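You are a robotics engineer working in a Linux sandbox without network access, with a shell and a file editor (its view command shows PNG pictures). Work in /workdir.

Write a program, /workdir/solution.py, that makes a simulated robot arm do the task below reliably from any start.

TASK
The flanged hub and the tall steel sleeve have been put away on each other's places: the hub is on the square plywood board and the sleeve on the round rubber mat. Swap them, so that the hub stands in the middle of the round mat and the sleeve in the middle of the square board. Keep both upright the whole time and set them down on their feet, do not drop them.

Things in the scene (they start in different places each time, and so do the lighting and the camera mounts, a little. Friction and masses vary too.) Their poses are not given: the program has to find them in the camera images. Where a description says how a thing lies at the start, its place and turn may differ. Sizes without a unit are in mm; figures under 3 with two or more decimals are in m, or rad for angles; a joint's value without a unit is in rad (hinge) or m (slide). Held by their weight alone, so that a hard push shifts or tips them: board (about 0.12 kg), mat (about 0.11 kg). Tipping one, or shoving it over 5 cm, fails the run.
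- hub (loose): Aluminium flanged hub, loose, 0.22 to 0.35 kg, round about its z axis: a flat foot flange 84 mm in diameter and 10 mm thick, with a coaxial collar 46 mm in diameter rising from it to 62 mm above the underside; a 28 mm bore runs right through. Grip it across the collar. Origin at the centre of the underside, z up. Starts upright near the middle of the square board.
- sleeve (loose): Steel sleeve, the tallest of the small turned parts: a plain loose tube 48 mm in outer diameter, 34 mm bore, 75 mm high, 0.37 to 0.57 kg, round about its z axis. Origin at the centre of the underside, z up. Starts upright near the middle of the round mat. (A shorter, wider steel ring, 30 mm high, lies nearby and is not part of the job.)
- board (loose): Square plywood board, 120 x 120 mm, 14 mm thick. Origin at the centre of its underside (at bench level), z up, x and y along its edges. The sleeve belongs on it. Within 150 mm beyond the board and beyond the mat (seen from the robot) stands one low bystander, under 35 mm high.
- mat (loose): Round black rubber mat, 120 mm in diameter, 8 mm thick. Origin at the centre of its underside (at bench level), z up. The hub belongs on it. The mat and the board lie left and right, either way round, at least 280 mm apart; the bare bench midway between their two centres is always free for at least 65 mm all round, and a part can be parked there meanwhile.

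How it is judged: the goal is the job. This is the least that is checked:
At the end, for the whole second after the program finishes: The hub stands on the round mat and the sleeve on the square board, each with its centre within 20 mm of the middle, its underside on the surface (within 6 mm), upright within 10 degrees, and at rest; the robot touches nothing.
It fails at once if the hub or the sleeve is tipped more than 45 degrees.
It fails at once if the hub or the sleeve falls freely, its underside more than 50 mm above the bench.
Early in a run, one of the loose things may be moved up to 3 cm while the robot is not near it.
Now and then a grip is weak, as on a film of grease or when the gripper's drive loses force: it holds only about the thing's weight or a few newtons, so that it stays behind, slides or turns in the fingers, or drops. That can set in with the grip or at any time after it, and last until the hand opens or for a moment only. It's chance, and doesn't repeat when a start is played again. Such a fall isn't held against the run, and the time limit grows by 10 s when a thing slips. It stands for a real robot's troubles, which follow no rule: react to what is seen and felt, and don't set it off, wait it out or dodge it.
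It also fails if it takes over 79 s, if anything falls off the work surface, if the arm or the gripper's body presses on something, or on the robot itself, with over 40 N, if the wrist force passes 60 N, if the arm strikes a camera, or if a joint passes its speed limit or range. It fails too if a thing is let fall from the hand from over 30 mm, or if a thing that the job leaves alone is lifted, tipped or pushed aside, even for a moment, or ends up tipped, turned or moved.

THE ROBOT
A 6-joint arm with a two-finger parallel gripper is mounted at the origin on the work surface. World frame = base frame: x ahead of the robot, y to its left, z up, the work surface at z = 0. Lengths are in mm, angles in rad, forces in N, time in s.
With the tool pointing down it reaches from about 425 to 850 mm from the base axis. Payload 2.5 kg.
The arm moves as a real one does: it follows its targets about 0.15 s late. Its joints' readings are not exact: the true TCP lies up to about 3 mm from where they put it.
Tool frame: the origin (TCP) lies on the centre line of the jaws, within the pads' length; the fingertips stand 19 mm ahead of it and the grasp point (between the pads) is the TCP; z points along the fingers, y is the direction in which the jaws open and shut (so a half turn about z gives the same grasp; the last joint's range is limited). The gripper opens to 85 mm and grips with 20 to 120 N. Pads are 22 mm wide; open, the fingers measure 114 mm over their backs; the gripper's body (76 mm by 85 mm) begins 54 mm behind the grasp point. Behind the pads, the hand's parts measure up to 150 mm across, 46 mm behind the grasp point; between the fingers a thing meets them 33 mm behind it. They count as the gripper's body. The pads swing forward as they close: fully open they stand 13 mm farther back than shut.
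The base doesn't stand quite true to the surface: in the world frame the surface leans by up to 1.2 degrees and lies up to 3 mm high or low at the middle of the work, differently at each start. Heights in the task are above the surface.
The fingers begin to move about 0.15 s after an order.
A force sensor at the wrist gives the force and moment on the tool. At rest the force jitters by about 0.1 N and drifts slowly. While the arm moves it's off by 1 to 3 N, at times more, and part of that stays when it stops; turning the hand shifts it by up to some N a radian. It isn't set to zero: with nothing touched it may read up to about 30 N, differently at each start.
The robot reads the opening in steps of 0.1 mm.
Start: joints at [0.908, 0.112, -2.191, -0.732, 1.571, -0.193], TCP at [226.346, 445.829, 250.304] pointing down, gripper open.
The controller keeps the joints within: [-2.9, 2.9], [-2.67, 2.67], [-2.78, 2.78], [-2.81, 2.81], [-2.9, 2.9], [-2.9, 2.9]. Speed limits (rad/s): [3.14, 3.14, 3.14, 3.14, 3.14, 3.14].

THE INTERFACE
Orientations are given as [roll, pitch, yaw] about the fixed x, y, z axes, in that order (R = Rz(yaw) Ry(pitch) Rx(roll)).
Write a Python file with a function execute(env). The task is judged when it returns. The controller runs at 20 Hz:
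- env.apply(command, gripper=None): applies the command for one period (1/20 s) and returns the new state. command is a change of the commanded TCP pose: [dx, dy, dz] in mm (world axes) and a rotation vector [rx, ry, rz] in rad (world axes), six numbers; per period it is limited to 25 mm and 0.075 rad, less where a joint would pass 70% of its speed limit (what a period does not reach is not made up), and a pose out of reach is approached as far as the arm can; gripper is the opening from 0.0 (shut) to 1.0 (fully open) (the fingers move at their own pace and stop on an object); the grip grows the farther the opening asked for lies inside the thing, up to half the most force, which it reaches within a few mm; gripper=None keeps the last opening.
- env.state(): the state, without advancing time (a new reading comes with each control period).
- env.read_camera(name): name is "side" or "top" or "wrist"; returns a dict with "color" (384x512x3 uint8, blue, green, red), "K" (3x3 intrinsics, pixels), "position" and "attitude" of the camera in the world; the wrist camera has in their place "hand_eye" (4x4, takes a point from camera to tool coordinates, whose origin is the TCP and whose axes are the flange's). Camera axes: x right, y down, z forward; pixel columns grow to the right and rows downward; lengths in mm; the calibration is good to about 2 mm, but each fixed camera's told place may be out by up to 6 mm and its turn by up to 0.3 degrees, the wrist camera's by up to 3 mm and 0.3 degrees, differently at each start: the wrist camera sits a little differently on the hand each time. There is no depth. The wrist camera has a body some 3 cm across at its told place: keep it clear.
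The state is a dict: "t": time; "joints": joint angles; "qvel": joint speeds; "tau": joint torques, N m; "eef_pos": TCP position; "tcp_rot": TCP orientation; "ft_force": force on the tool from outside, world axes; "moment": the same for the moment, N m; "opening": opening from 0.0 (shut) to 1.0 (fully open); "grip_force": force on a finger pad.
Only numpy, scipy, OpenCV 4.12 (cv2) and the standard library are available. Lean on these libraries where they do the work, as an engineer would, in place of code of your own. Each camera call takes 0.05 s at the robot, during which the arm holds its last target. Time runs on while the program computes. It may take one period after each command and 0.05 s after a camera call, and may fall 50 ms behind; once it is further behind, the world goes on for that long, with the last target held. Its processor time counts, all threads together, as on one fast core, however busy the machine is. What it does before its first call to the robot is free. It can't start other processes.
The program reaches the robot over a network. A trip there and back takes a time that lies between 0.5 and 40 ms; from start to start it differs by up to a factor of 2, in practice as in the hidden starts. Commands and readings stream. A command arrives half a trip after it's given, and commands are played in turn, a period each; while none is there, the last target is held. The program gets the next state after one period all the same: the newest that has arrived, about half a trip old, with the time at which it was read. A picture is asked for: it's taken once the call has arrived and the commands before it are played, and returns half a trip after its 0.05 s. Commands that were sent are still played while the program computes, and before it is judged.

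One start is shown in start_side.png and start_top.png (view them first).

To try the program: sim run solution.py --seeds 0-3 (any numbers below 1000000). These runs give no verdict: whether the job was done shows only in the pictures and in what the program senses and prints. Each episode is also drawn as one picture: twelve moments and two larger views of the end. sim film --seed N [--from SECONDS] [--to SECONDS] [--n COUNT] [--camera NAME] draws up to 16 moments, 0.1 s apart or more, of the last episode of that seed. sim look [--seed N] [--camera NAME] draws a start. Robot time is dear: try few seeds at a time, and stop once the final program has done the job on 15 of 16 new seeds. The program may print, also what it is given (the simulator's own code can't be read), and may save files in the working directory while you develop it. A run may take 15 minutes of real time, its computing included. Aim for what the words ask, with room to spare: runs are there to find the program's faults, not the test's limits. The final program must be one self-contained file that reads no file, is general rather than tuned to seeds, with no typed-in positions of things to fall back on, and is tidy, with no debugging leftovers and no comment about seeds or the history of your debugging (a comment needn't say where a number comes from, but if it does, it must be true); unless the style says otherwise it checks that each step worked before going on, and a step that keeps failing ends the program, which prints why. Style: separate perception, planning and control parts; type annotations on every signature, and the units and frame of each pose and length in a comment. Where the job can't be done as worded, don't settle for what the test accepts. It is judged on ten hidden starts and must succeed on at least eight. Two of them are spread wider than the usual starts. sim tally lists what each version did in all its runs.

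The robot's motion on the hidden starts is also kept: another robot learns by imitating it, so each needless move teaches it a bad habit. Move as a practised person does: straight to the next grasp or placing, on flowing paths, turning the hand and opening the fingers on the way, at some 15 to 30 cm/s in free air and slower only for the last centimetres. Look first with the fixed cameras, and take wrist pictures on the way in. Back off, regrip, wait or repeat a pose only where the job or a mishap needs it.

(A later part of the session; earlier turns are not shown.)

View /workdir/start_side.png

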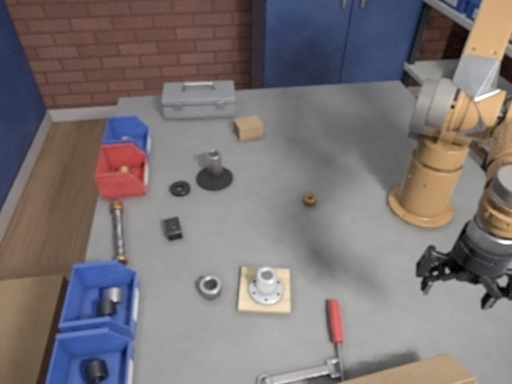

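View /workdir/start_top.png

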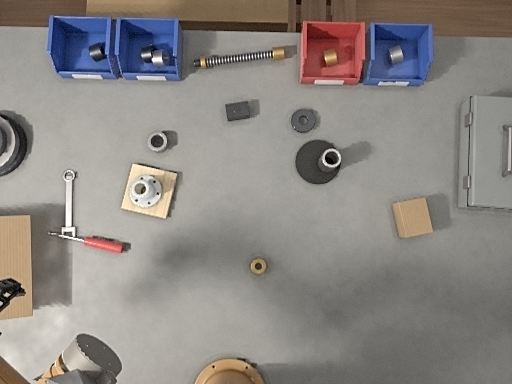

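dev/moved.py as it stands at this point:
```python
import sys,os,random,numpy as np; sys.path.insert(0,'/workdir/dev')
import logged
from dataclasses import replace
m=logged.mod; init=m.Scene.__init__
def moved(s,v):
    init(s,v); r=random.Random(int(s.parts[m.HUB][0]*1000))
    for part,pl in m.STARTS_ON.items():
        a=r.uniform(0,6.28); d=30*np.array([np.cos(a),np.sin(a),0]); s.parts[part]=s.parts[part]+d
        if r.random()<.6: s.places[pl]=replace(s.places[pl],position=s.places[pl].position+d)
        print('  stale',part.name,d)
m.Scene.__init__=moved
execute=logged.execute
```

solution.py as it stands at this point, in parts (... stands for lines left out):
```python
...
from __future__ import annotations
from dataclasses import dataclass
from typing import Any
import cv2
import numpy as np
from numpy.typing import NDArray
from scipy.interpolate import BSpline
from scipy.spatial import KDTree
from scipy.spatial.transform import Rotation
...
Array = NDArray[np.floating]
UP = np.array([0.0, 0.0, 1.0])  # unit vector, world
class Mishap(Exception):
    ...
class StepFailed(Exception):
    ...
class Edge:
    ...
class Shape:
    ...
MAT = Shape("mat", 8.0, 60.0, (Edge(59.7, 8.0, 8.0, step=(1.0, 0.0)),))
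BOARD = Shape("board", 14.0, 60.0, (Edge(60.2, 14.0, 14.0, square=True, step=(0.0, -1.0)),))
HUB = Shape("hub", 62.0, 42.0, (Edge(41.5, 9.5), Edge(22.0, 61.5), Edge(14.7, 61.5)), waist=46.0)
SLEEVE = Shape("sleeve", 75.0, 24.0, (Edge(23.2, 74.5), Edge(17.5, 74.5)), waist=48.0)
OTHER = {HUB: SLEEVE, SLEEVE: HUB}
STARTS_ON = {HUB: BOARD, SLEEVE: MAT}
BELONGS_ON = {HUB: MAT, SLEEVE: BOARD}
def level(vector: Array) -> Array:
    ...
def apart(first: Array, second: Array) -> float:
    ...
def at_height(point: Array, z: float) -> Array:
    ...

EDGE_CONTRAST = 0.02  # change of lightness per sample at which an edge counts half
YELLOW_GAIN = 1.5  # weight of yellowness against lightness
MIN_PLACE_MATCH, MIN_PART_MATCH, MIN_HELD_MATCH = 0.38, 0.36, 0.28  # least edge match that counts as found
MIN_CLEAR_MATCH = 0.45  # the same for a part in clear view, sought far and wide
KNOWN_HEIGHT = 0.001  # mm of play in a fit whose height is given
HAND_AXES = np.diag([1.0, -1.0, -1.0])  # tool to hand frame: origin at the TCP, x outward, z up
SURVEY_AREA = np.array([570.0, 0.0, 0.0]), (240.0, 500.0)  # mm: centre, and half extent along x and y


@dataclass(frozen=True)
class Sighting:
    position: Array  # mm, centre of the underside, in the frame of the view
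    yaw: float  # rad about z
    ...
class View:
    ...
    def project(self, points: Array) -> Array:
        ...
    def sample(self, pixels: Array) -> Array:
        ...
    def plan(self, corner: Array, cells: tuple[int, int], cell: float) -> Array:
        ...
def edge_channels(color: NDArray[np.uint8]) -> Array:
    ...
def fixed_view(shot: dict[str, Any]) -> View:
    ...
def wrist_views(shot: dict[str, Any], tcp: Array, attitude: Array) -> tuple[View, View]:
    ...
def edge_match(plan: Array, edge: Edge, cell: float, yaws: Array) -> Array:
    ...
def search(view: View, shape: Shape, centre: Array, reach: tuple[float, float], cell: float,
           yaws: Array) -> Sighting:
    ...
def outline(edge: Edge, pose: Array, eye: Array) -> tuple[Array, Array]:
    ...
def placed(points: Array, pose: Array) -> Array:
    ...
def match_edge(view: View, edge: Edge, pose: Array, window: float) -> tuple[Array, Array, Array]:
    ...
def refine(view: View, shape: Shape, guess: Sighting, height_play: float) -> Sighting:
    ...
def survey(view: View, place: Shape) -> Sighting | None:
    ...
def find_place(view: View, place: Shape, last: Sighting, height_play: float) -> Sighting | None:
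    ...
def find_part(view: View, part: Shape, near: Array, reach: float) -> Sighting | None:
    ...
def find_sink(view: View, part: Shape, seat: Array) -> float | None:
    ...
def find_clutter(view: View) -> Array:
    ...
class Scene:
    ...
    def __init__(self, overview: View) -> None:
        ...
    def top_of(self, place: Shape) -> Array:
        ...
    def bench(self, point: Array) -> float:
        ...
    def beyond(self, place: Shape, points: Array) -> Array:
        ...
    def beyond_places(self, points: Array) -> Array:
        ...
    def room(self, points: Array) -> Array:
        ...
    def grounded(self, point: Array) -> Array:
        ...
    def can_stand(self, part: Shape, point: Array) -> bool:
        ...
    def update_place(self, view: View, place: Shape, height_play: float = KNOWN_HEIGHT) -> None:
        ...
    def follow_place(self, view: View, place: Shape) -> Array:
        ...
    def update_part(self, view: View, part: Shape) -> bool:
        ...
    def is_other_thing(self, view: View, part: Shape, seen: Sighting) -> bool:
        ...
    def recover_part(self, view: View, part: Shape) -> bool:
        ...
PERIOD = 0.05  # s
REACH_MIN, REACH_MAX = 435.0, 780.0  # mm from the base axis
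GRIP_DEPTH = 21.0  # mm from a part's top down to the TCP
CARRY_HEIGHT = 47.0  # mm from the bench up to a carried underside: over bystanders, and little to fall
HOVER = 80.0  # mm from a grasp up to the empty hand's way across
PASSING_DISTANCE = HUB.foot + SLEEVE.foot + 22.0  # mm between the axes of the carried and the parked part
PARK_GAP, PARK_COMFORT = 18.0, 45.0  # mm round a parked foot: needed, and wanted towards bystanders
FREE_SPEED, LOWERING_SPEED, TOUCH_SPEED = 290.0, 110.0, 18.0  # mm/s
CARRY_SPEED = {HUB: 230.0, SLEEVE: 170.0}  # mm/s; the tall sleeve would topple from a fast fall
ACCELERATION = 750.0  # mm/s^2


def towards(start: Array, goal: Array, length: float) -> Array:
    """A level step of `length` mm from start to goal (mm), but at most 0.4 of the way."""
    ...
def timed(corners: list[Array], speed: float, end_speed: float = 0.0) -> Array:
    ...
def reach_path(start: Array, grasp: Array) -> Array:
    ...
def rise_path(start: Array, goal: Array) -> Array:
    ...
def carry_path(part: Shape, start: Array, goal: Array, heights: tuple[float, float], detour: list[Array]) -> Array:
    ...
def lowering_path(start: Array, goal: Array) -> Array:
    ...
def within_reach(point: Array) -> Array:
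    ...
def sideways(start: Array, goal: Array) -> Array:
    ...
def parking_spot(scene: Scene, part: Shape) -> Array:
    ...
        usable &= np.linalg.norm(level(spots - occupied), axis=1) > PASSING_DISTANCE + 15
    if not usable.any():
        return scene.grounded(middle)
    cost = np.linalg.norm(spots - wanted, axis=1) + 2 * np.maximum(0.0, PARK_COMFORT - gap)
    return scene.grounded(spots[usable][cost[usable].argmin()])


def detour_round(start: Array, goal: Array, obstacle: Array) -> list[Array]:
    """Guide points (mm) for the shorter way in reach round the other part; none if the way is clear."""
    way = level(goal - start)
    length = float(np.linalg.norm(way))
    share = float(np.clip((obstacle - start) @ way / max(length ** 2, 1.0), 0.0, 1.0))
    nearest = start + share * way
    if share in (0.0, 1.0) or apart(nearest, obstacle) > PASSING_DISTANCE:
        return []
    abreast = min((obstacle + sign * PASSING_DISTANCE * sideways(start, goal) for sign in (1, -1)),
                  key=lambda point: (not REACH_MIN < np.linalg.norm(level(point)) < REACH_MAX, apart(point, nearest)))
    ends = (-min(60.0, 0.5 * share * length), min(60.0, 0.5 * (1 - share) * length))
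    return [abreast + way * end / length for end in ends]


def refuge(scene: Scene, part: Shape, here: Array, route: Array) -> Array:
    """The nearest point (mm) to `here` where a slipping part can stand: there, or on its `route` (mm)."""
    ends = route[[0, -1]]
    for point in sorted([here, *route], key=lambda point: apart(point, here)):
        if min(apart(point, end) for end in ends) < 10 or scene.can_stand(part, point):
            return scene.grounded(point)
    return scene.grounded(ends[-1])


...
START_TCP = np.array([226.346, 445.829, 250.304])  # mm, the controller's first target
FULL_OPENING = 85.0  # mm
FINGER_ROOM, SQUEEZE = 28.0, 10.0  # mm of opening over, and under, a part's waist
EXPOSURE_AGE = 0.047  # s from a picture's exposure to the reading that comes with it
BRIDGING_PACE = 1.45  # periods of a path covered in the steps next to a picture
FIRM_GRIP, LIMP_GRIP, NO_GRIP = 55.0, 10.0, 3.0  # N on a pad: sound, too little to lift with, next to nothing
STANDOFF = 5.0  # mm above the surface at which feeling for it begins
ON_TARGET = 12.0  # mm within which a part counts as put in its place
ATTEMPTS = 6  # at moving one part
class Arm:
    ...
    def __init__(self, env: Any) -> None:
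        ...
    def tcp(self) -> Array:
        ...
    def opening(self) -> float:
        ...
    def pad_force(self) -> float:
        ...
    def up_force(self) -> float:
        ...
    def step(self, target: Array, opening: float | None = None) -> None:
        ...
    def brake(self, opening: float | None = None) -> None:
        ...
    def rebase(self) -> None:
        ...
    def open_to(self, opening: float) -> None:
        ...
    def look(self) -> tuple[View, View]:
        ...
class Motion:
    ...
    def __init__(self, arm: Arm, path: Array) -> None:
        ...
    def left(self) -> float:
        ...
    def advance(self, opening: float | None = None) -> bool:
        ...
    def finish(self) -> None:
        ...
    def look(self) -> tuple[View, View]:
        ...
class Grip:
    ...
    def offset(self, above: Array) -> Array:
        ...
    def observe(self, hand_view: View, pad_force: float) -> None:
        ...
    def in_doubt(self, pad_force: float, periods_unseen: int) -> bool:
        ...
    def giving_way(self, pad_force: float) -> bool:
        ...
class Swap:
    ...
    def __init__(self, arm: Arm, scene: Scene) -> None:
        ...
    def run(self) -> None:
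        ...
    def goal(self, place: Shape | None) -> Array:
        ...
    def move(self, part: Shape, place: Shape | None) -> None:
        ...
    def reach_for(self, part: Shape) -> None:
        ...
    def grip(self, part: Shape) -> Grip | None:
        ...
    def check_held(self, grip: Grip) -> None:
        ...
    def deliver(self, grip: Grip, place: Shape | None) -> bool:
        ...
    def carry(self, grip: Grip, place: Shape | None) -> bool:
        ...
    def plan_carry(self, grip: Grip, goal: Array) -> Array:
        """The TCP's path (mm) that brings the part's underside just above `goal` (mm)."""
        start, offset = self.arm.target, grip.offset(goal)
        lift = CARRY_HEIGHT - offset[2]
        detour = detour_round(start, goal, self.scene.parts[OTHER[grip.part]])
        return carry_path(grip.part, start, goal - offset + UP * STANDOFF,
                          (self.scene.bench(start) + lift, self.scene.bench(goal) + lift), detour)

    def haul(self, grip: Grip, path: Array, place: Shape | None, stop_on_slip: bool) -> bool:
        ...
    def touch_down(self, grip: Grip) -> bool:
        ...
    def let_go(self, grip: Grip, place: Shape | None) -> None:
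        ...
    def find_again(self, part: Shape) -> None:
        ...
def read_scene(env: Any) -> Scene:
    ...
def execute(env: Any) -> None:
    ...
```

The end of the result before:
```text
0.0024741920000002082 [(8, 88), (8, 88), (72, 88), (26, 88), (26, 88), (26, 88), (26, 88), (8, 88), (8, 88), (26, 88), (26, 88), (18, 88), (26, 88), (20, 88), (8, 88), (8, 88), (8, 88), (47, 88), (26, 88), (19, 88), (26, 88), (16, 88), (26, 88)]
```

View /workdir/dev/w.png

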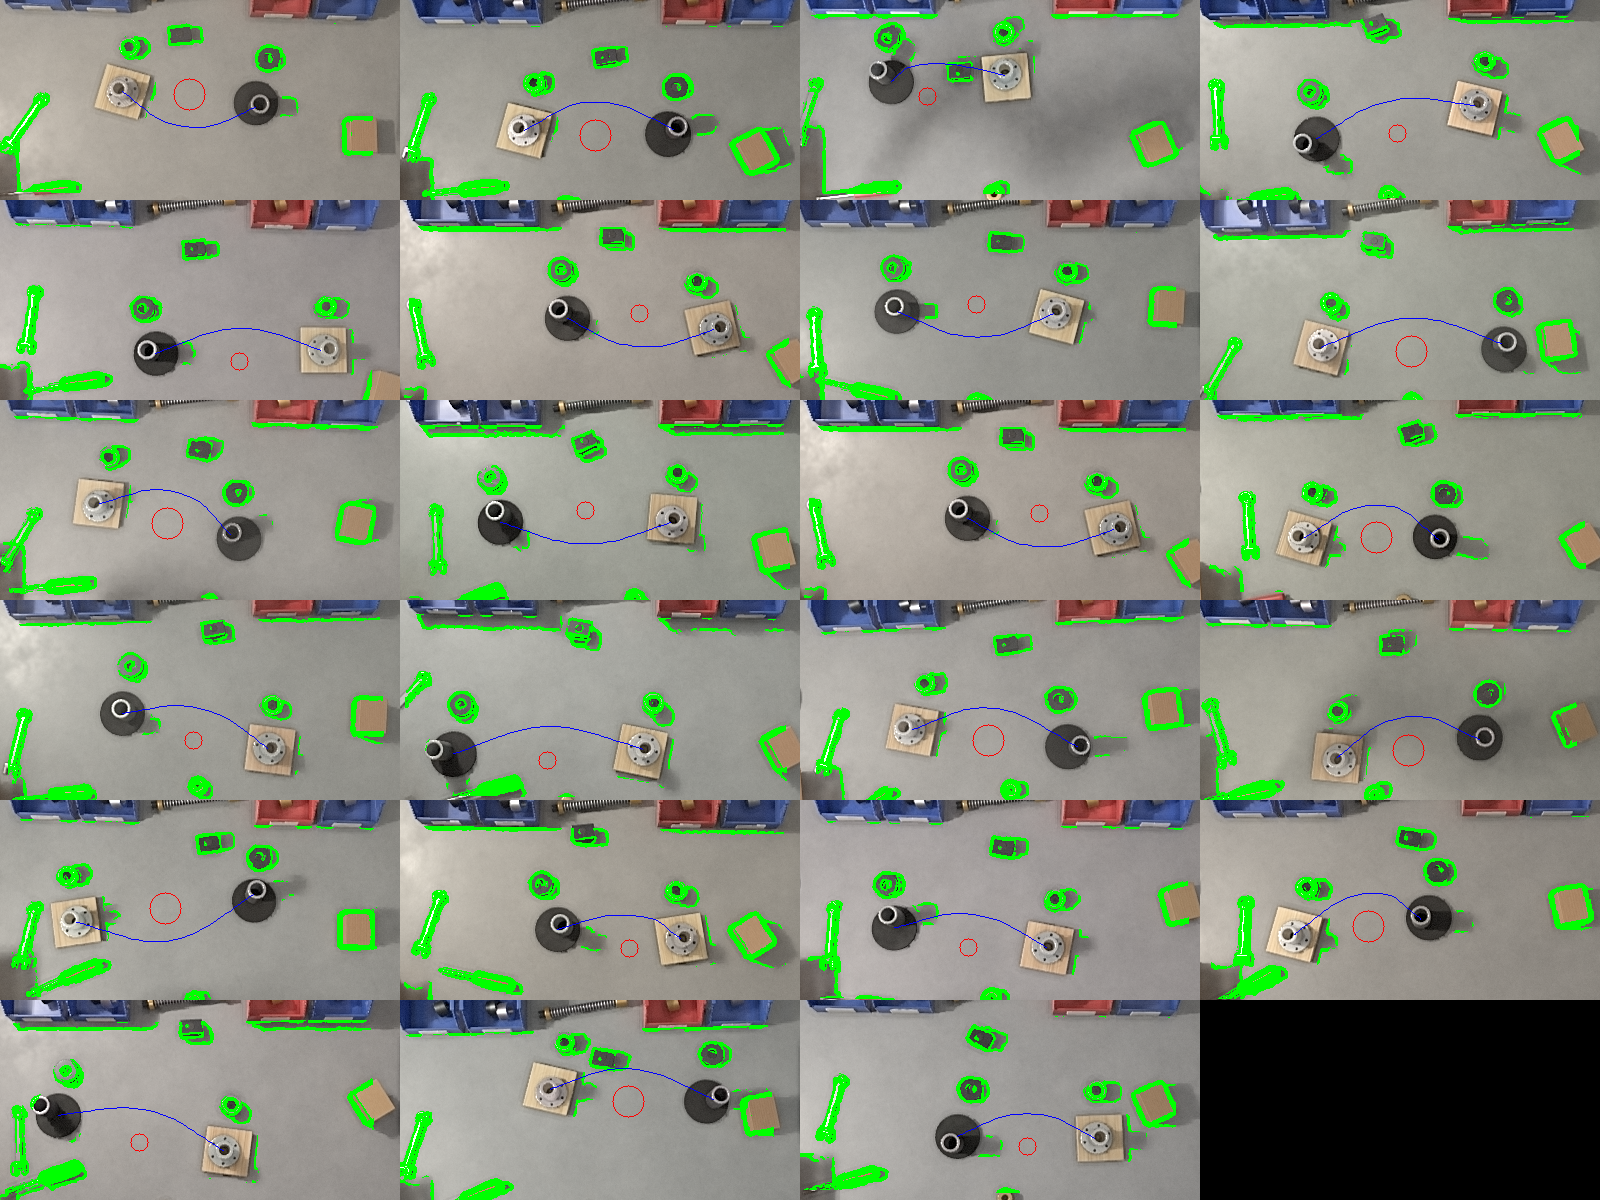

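```bash
cd /workdir; python3 - <<'E'
s=open('solution.py').read()
def rep(a,b):
    global s
    assert s.count(a)==1,(s.count(a),a); s=s.replace(a,b)
def between(a,b,new):
    global s
    i=s.index(a);j=s.index(b,i); s=s[:i]+new+s[j:]
between("def detour_round(","def refuge",'''def detour_round(scene: Scene, part: Shape, start: Array, goal: Array) -> list[Array]:
    """Guide points (mm) round the other part, on the shorter and barer side; none if the way is clear."""
    obstacle, way = scene.parts[OTHER[part]], level(goal - start)
    length = float(np.linalg.norm(way))
    share = float(np.clip((obstacle - start) @ way / max(length ** 2, 1.0), 0.0, 1.0))
    nearest = start + share * way
    if share in (0.0, 1.0) or apart(nearest, obstacle) > PASSING_DISTANCE:
        return []
    along = np.outer([-min(60.0, 0.5 * share * length), 0.0, min(60.0, 0.5 * (1 - share) * length)], way / length)

    def cost(abreast: Array) -> tuple[bool, float]:
        """Whether passing at this point (mm) is out of reach; then its swerve and crowding, in mm."""
        crowding = max(0.0, part.foot + 10.0 - float(scene.room(abreast + along).min()))
        return not REACH_MIN < np.linalg.norm(level(abreast)) < REACH_MAX, apart(abreast, nearest) + 2 * crowding

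    best = min((obstacle + sign * PASSING_DISTANCE * sideways(start, goal) for sign in (1, -1)), key=cost)
    return [best + along[0], best + along[2]]


''')
rep("detour_round(start, goal, self.scene.parts[OTHER[grip.part]])","detour_round(self.scene, grip.part, start, goal)")
rep("np.array([570.0, 0.0, 0.0]), (240.0, 500.0)","np.array([580.0, 0.0, 0.0]), (250.0, 500.0)")
open('solution.py','w').write(s)
E
python3 -c "
from scipy.spatial import KDTree;import numpy as np;print(KDTree(np.zeros((0,2))).query(np.ones(2)))"; python3 -m pyflakes solution.py; awk 'length>120' solution.py; sim run dev/logged.py --seeds 22,4;  sim run dev/moved.py --seeds 22
```

```text
(inf, np.int64(0))
seed 22: ran (18.48 s, 0.12 s of it while the program computed)
  peaks (forces smoothed over 0.04 s; joint_speed as a share of its limit): {'wrist_N': 8.28, 'joint_speed': 0.28}
  printed:
      sleeve seat [ -3.9  -0.9 -55.4] 3.5:-1.0/62 3.8:-1.0/62 5.5:0.0/0 | down 0.37s dz -1.3 sink 0.0 off 1.1
      hub seat [ -2.1  -1.1 -42.3] 8.4:-1.0/64 10.0:-1.0/63 11.4:1.5/0 | down 0.37s dz -0.2 sink 1.5 off 3.2
      sleeve seat [ -2.3  -0.9 -55.5] 14.1:-0.5/62 14.8:-0.5/62 16.5:0.0/0 | down 0.37s dz 0.1 sink 0.0 off 3.2
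    Done: the hub stands on the mat and the sleeve on the board.
      [] {'part:hub': (0.48, 0), 'part:sleeve': (0.56, 0), 'place:mat': (0.48, 0), 'place:board': (0.53, 0)}
    /workdir/dev/logs/22398_19852.pkl
seed 4: ran (20.25 s, 0.12 s of it while the program computed)
  peaks (forces smoothed over 0.04 s; joint_speed as a share of its limit): {'wrist_N': 11.04, 'joint_speed': 0.21}
  printed:
      hub seat [ -2.8  -0.6 -42.2] 3.9:-0.5/63 4.5:0.0/63 6.2:0.5/0 | down 0.37s dz -2.2 sink 0.5 off 1.4
      sleeve seat [ -1.7  -0.4 -55.4] 9.1:0.0/62 11.5:-0.5/62 13.1:1.0/0 | down 0.36s dz -0.4 sink 1.0 off 3.8
      hub seat [ -2.   -0.5 -42. ] 16.1:0.0/64 16.7:0.0/64 18.2:-0.5/0 | down 0.36s dz -0.4 sink -0.5 off 2.3
    Done: the hub stands on the mat and the sleeve on the board.
      [] {'part:hub': (0.44, 0), 'part:sleeve': (0.52, 0), 'place:board': (0.52, 0), 'place:mat': (0.52, 0)}
    /workdir/dev/logs/22401_19853.pkl
seed 4 drawn, picture: /workdir/pics/film_42_4.png
seed 22 drawn, picture: /workdir/pics/film_42_22.png
2 run
seed 22: ran (18.53 s, 0.12 s of it while the program computed)
  peaks (forces smoothed over 0.04 s; joint_speed as a share of its limit): {'wrist_N': 15.58, 'joint_speed': 0.28}
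  printed:
      stale hub [ 6.  29.4  0. ]
      stale sleeve [18.8 23.4  0. ]
      sleeve seat [ -3.3  -0.8 -55.4] 3.6:-1.0/62 3.9:-1.0/62 5.6:-0.5/0 | down 0.37s dz -0.8 sink -0.5 off 1.2
      hub seat [ -2.2  -1.  -42.3] 8.4:-1.0/64 10.0:-1.0/63 11.5:1.5/0 | down 0.37s dz -0.5 sink 1.5 off 3.7
      sleeve seat [ -2.1  -0.9 -55.5] 14.2:-0.5/62 14.9:-0.5/62 16.5:0.0/0 | down 0.37s dz 0.9 sink 0.0 off 2.9
    Done: the hub stands on the mat and the sleeve on the board.
      [] {'part:hub': (0.47, 0), 'part:sleeve': (0.57, 0), 'place:mat': (0.48, 0), 'place:board': (0.53, 0)}
    /workdir/dev/logs/22428_22174.pkl
seed 22 drawn, picture: /workdir/pics/film_43_22.png
1 run
```

```bash
cd /workdir; sim run solution.py --seeds 100-107; cat > dev/ends.py <<'E'
import sys,cv2,glob,os,numpy as np
out=[]
for s in sys.argv[1:]:
    f=max(glob.glob(f'pics/film_*_{s}.png'),key=os.path.getmtime); im=cv2.imread(f)[675:]
    im=cv2.resize(im,None,fx=.8,fy=.8,interpolation=cv2.INTER_AREA); cv2.putText(im,s,(200,25),0,.9,(0,0,255),2); out.append(im)
cv2.imwrite('dev/w.png',np.vstack([np.hstack(out[i:i+2]) for i in range(0,len(out),2)]))
E
python3 dev/ends.py $(seq 100 107)
```

View /workdir/dev/w.png

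```text
seed 100: ran (19.74 s, 0.09 s of it while the program computed)
  peaks (forces smoothed over 0.04 s; joint_speed as a share of its limit): {'wrist_N': 16.6, 'joint_speed': 0.22}
  printed:
    Done: the hub stands on the mat and the sleeve on the board.
seed 101: ran (18.22 s, 0.09 s of it while the program computed)
  peaks (forces smoothed over 0.04 s; joint_speed as a share of its limit): {'wrist_N': 9.81, 'joint_speed': 0.26}
  printed:
    Done: the hub stands on the mat and the sleeve on the board.
seed 102: ran (19.55 s, 0.09 s of it while the program computed)
  peaks (forces smoothed over 0.04 s; joint_speed as a share of its limit): {'wrist_N': 19.96, 'joint_speed': 0.34}
  printed:
    Done: the hub stands on the mat and the sleeve on the board.
seed 103: ran (19.06 s, 0.08 s of it while the program computed)
  peaks (forces smoothed over 0.04 s; joint_speed as a share of its limit): {'wrist_N': 39.71, 'joint_speed': 0.33}
  printed:
    Done: the hub stands on the mat and the sleeve on the board.
seed 104: ran (19.27 s, 0.07 s of it while the program computed)
  peaks (forces smoothed over 0.04 s; joint_speed as a share of its limit): {'wrist_N': 16.63, 'joint_speed': 0.26}
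  printed:
    Done: the hub stands on the mat and the sleeve on the board.
seed 105: ran (20.17 s, 0.07 s of it while the program computed)
  peaks (forces smoothed over 0.04 s; joint_speed as a share of its limit): {'wrist_N': 11.2, 'joint_speed': 0.25}
  printed:
    Done: the hub stands on the mat and the sleeve on the board.
seed 106: ran (19.2 s, 0.08 s of it while the program computed)
  peaks (forces smoothed over 0.04 s; joint_speed as a share of its limit): {'wrist_N': 12.91, 'joint_speed': 0.2}
  printed:
    Done: the hub stands on the mat and the sleeve on the board.
seed 107: ran (19.7 s, 0.08 s of it while the program computed)
  peaks (forces smoothed over 0.04 s; joint_speed as a share of its limit): {'wrist_N': 16.59, 'joint_speed': 0.26}
  printed:
    Done: the hub stands on the mat and the sleeve on the board.
seed 100 drawn, picture: /workdir/pics/film_51_100.png
seed 101 drawn, picture: /workdir/pics/film_51_101.png
seed 102 drawn, picture: /workdir/pics/film_51_102.png
seed 103 drawn, picture: /workdir/pics/film_51_103.png
seed 104 drawn, picture: /workdir/pics/film_51_104.png
seed 105 drawn, picture: /workdir/pics/film_51_105.png
seed 106 drawn, picture: /workdir/pics/film_51_106.png
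seed 107 drawn, picture: /workdir/pics/film_51_107.png
8 run
```

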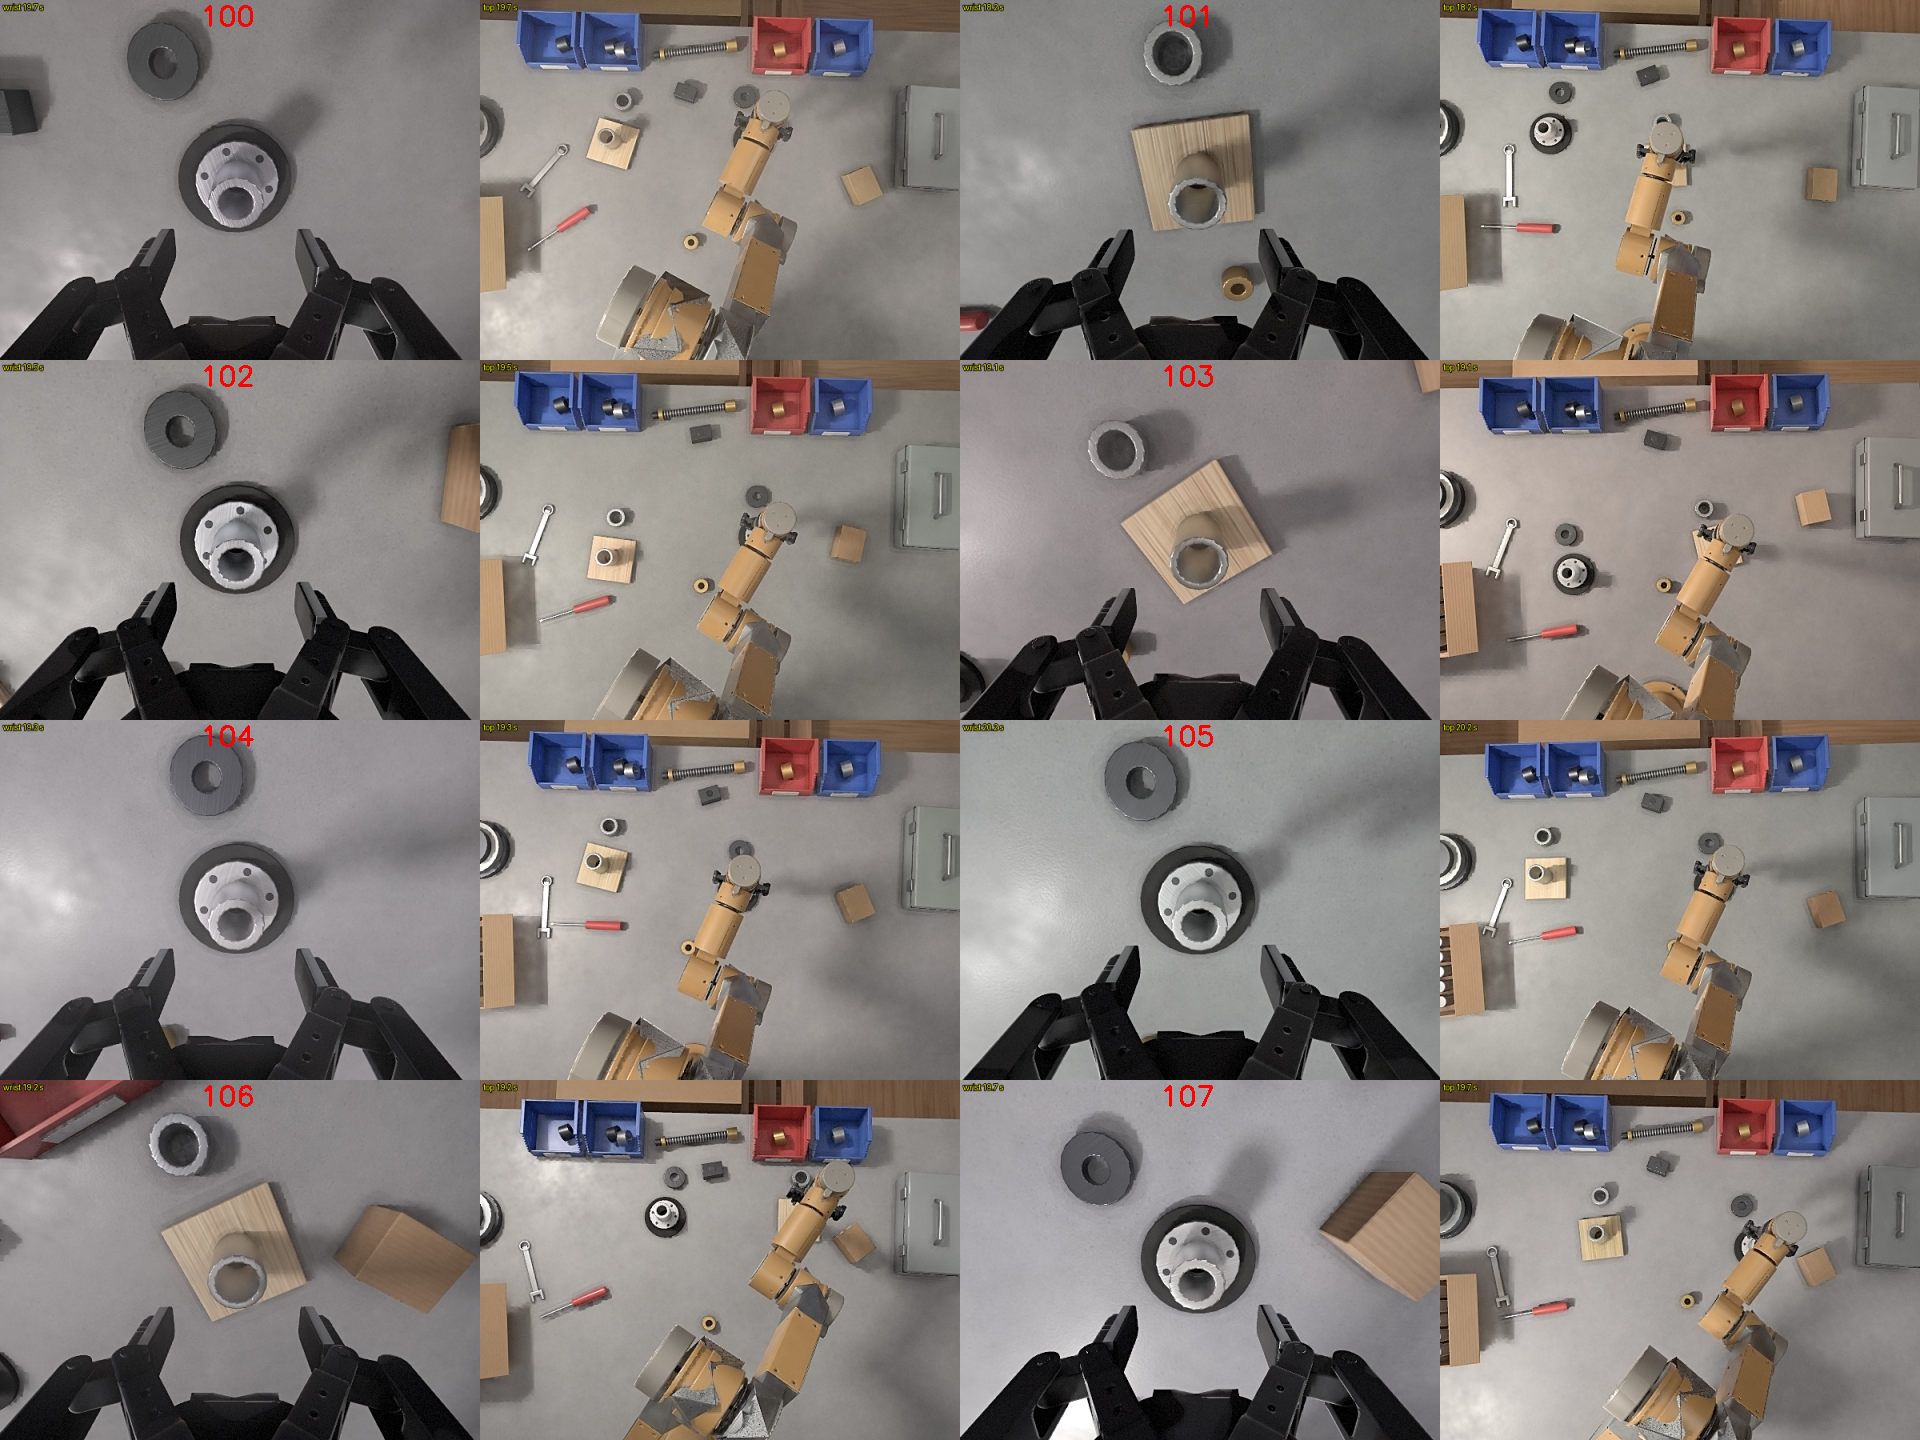

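```bash
cd /workdir; sim run dev/logged.py --seeds 103 | tee /tmp/o; f=$(grep -o 'dev/logs.*pkl' /tmp/o); python3 - $f <<'E'
import pickle,sys,numpy as np
np.set_printoptions(precision=1,suppress=True,linewidth=200)
L=[e for e in pickle.load(open(sys.argv[1],'rb')) if e[0]=='s']
F=np.array([e[3]['ft_force'] for e in L]);m=np.linalg.norm(F-F[0],axis=1);i=m.argmax()
for e in L[max(0,i-12):i+6]:
    s=e[3];print('%.2f'%s['t'],np.array(e[1][:3]),s['eef_pos'],s['ft_force']-F[0],'%.1f %.1f'%(s['grip_force'],s['opening']*85))
E
```

```text
seed 103: ran (19.16 s, 0.13 s of it while the program computed)
  peaks (forces smoothed over 0.04 s; joint_speed as a share of its limit): {'wrist_N': 35.81, 'joint_speed': 0.33}
  printed:
      sleeve seat [ -4.   -1.5 -56. ] 3.2:0.0/62 3.8:0.0/62 5.7:0.0/0 | down 0.37s dz -2.8 sink 0.0 off 1.6
      hub seat [ -2.   -2.  -42.3] 8.5:-1.0/61 10.3:-0.5/61 11.8:-0.5/0 | down 0.37s dz 0.8 sink -0.5 off 2.3
      sleeve seat [ -2.6  -1.8 -55.5] 14.7:0.0/62 15.5:0.5/62 17.1:1.0/0 | down 0.37s dz -0.7 sink 1.0 off 2.2
    Done: the hub stands on the mat and the sleeve on the board.
      [] {'part:hub': (0.51, 0), 'part:sleeve': (0.56, 0), 'place:mat': (0.45, 0), 'place:board': (0.52, 0)}
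    /workdir/dev/logs/22547_3235.pkl
seed 103 drawn, picture: /workdir/pics/film_52_103.png
1 run
10.96 [-0.   0.  -2.2] [398.9 240.1  62.6] [-0.2 -0.2 -3.1] 61.7 44.4
11.01 [-0.   0.  -0.4] [396.8 240.7  56.6] [-0.7 -0.7 -4.2] 61.7 44.4
11.06 [ 0.   0.  -0.9] [395.8 240.9  52.2] [-0.4 -0.9 -4.4] 61.6 44.4
11.11 [ 0.   0.  -0.9] [395.6 241.1  49.9] [-0.3 -0.7 -3.9] 61.6 44.4
11.16 [ 0.   0.  -0.9] [396.1 241.4  49. ] [-0.2 -0.4 -3.5] 61.6 44.4
11.21 [ 0.   0.  -0.9] [396.6 241.5  48.4] [ 0.1 -0.3 -3. ] 61.6 44.4
11.26 [ 0.   0.  -0.9] [396.8 241.6  47.6] [-0.4 -0.8 -3.2] 61.6 44.4
11.31 [ 0.   0.  -0.9] [396.8 241.6  46.7] [ 0.1 -0.5 -3.3] 61.6 44.4
11.36 [ 0.   0.  -0.9] [396.8 241.6  45.8] [-0.3 -0.2 -3.3] 61.6 44.4
11.41 [ 0.   0.  -0.9] [396.7 241.7  44.8] [-0.3  0.  -3.5] 61.6 44.4
11.46 [ 0.   0.  -0.9] [396.8 241.8  44.4] [-9.1 -3.1 10.6] 62.9 44.4
11.51 [0.  0.  3.8] [396.9 241.8  44.3] [-15.8  -7.   24.3] 64.0 44.4
11.56 [0. 0. 0.] [396.9 241.9  44.2] [-21.5  -9.9  33.9] 65.0 44.4
11.61 [0. 0. 0.] [396.9 241.8  44.3] [-16.5  -7.6  21.5] 64.1 44.4
11.66 [0. 0. 0.] [397.3 242.2  44.1] [ 0.3  0.8 -0.8] 0.0 48.0
11.71 [0. 0. 0.] [397.3 242.   44.6] [-0.8 -1.4  0.6] 0.0 55.0
11.76 [0. 0. 0.] [397.3 242.3  44.6] [-0.3  0.1  0.2] 0.0 62.3
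11.88 [0. 0. 1.] [397.  242.1  44.6] [-0.5 -0.6  0.1] 0.0 74.0
```

```bash
cd /workdir; sed -i 's/= 290.0, 110.0, 18.0/= 290.0, 110.0, 11.0/' solution.py; sim run solution.py --seeds 103,200-206 | grep -v drawn; python3 dev/ends.py 103 $(seq 200 206)
```

View /workdir/dev/w.png

```text
seed 103: ran (19.55 s, 0.07 s of it while the program computed)
  peaks (forces smoothed over 0.04 s; joint_speed as a share of its limit): {'wrist_N': 24.43, 'joint_speed': 0.32}
  printed:
    Done: the hub stands on the mat and the sleeve on the board.
seed 200: ran (19.88 s, 0.08 s of it while the program computed)
  peaks (forces smoothed over 0.04 s; joint_speed as a share of its limit): {'wrist_N': 8.82, 'joint_speed': 0.25}
  printed:
    Done: the hub stands on the mat and the sleeve on the board.
seed 201: ran (21.27 s, 0.12 s of it while the program computed)
  peaks (forces smoothed over 0.04 s; joint_speed as a share of its limit): {'wrist_N': 9.23, 'joint_speed': 0.35}
  printed:
    Done: the hub stands on the mat and the sleeve on the board.
seed 202: ran (20.37 s, 0.08 s of it while the program computed)
  peaks (forces smoothed over 0.04 s; joint_speed as a share of its limit): {'wrist_N': 6.59, 'joint_speed': 0.22}
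  printed:
    Done: the hub stands on the mat and the sleeve on the board.
seed 203: ran (19.07 s, 0.07 s of it while the program computed)
  peaks (forces smoothed over 0.04 s; joint_speed as a share of its limit): {'wrist_N': 19.72, 'joint_speed': 0.38}
  printed:
    Done: the hub stands on the mat and the sleeve on the board.
seed 204: ran (21.18 s, 0.08 s of it while the program computed)
  peaks (forces smoothed over 0.04 s; joint_speed as a share of its limit): {'wrist_N': 8.55, 'joint_speed': 0.22}
  printed:
    Done: the hub stands on the mat and the sleeve on the board.
seed 205: ran (20.32 s, 0.07 s of it while the program computed)
  peaks (forces smoothed over 0.04 s; joint_speed as a share of its limit): {'wrist_N': 11.87, 'joint_speed': 0.28}
  printed:
    Done: the hub stands on the mat and the sleeve on the board.
seed 206: ran (20.61 s, 0.07 s of it while the program computed)
  peaks (forces smoothed over 0.04 s; joint_speed as a share of its limit): {'wrist_N': 7.81, 'joint_speed': 0.22}
  printed:
    Done: the hub stands on the mat and the sleeve on the board.
8 run
```

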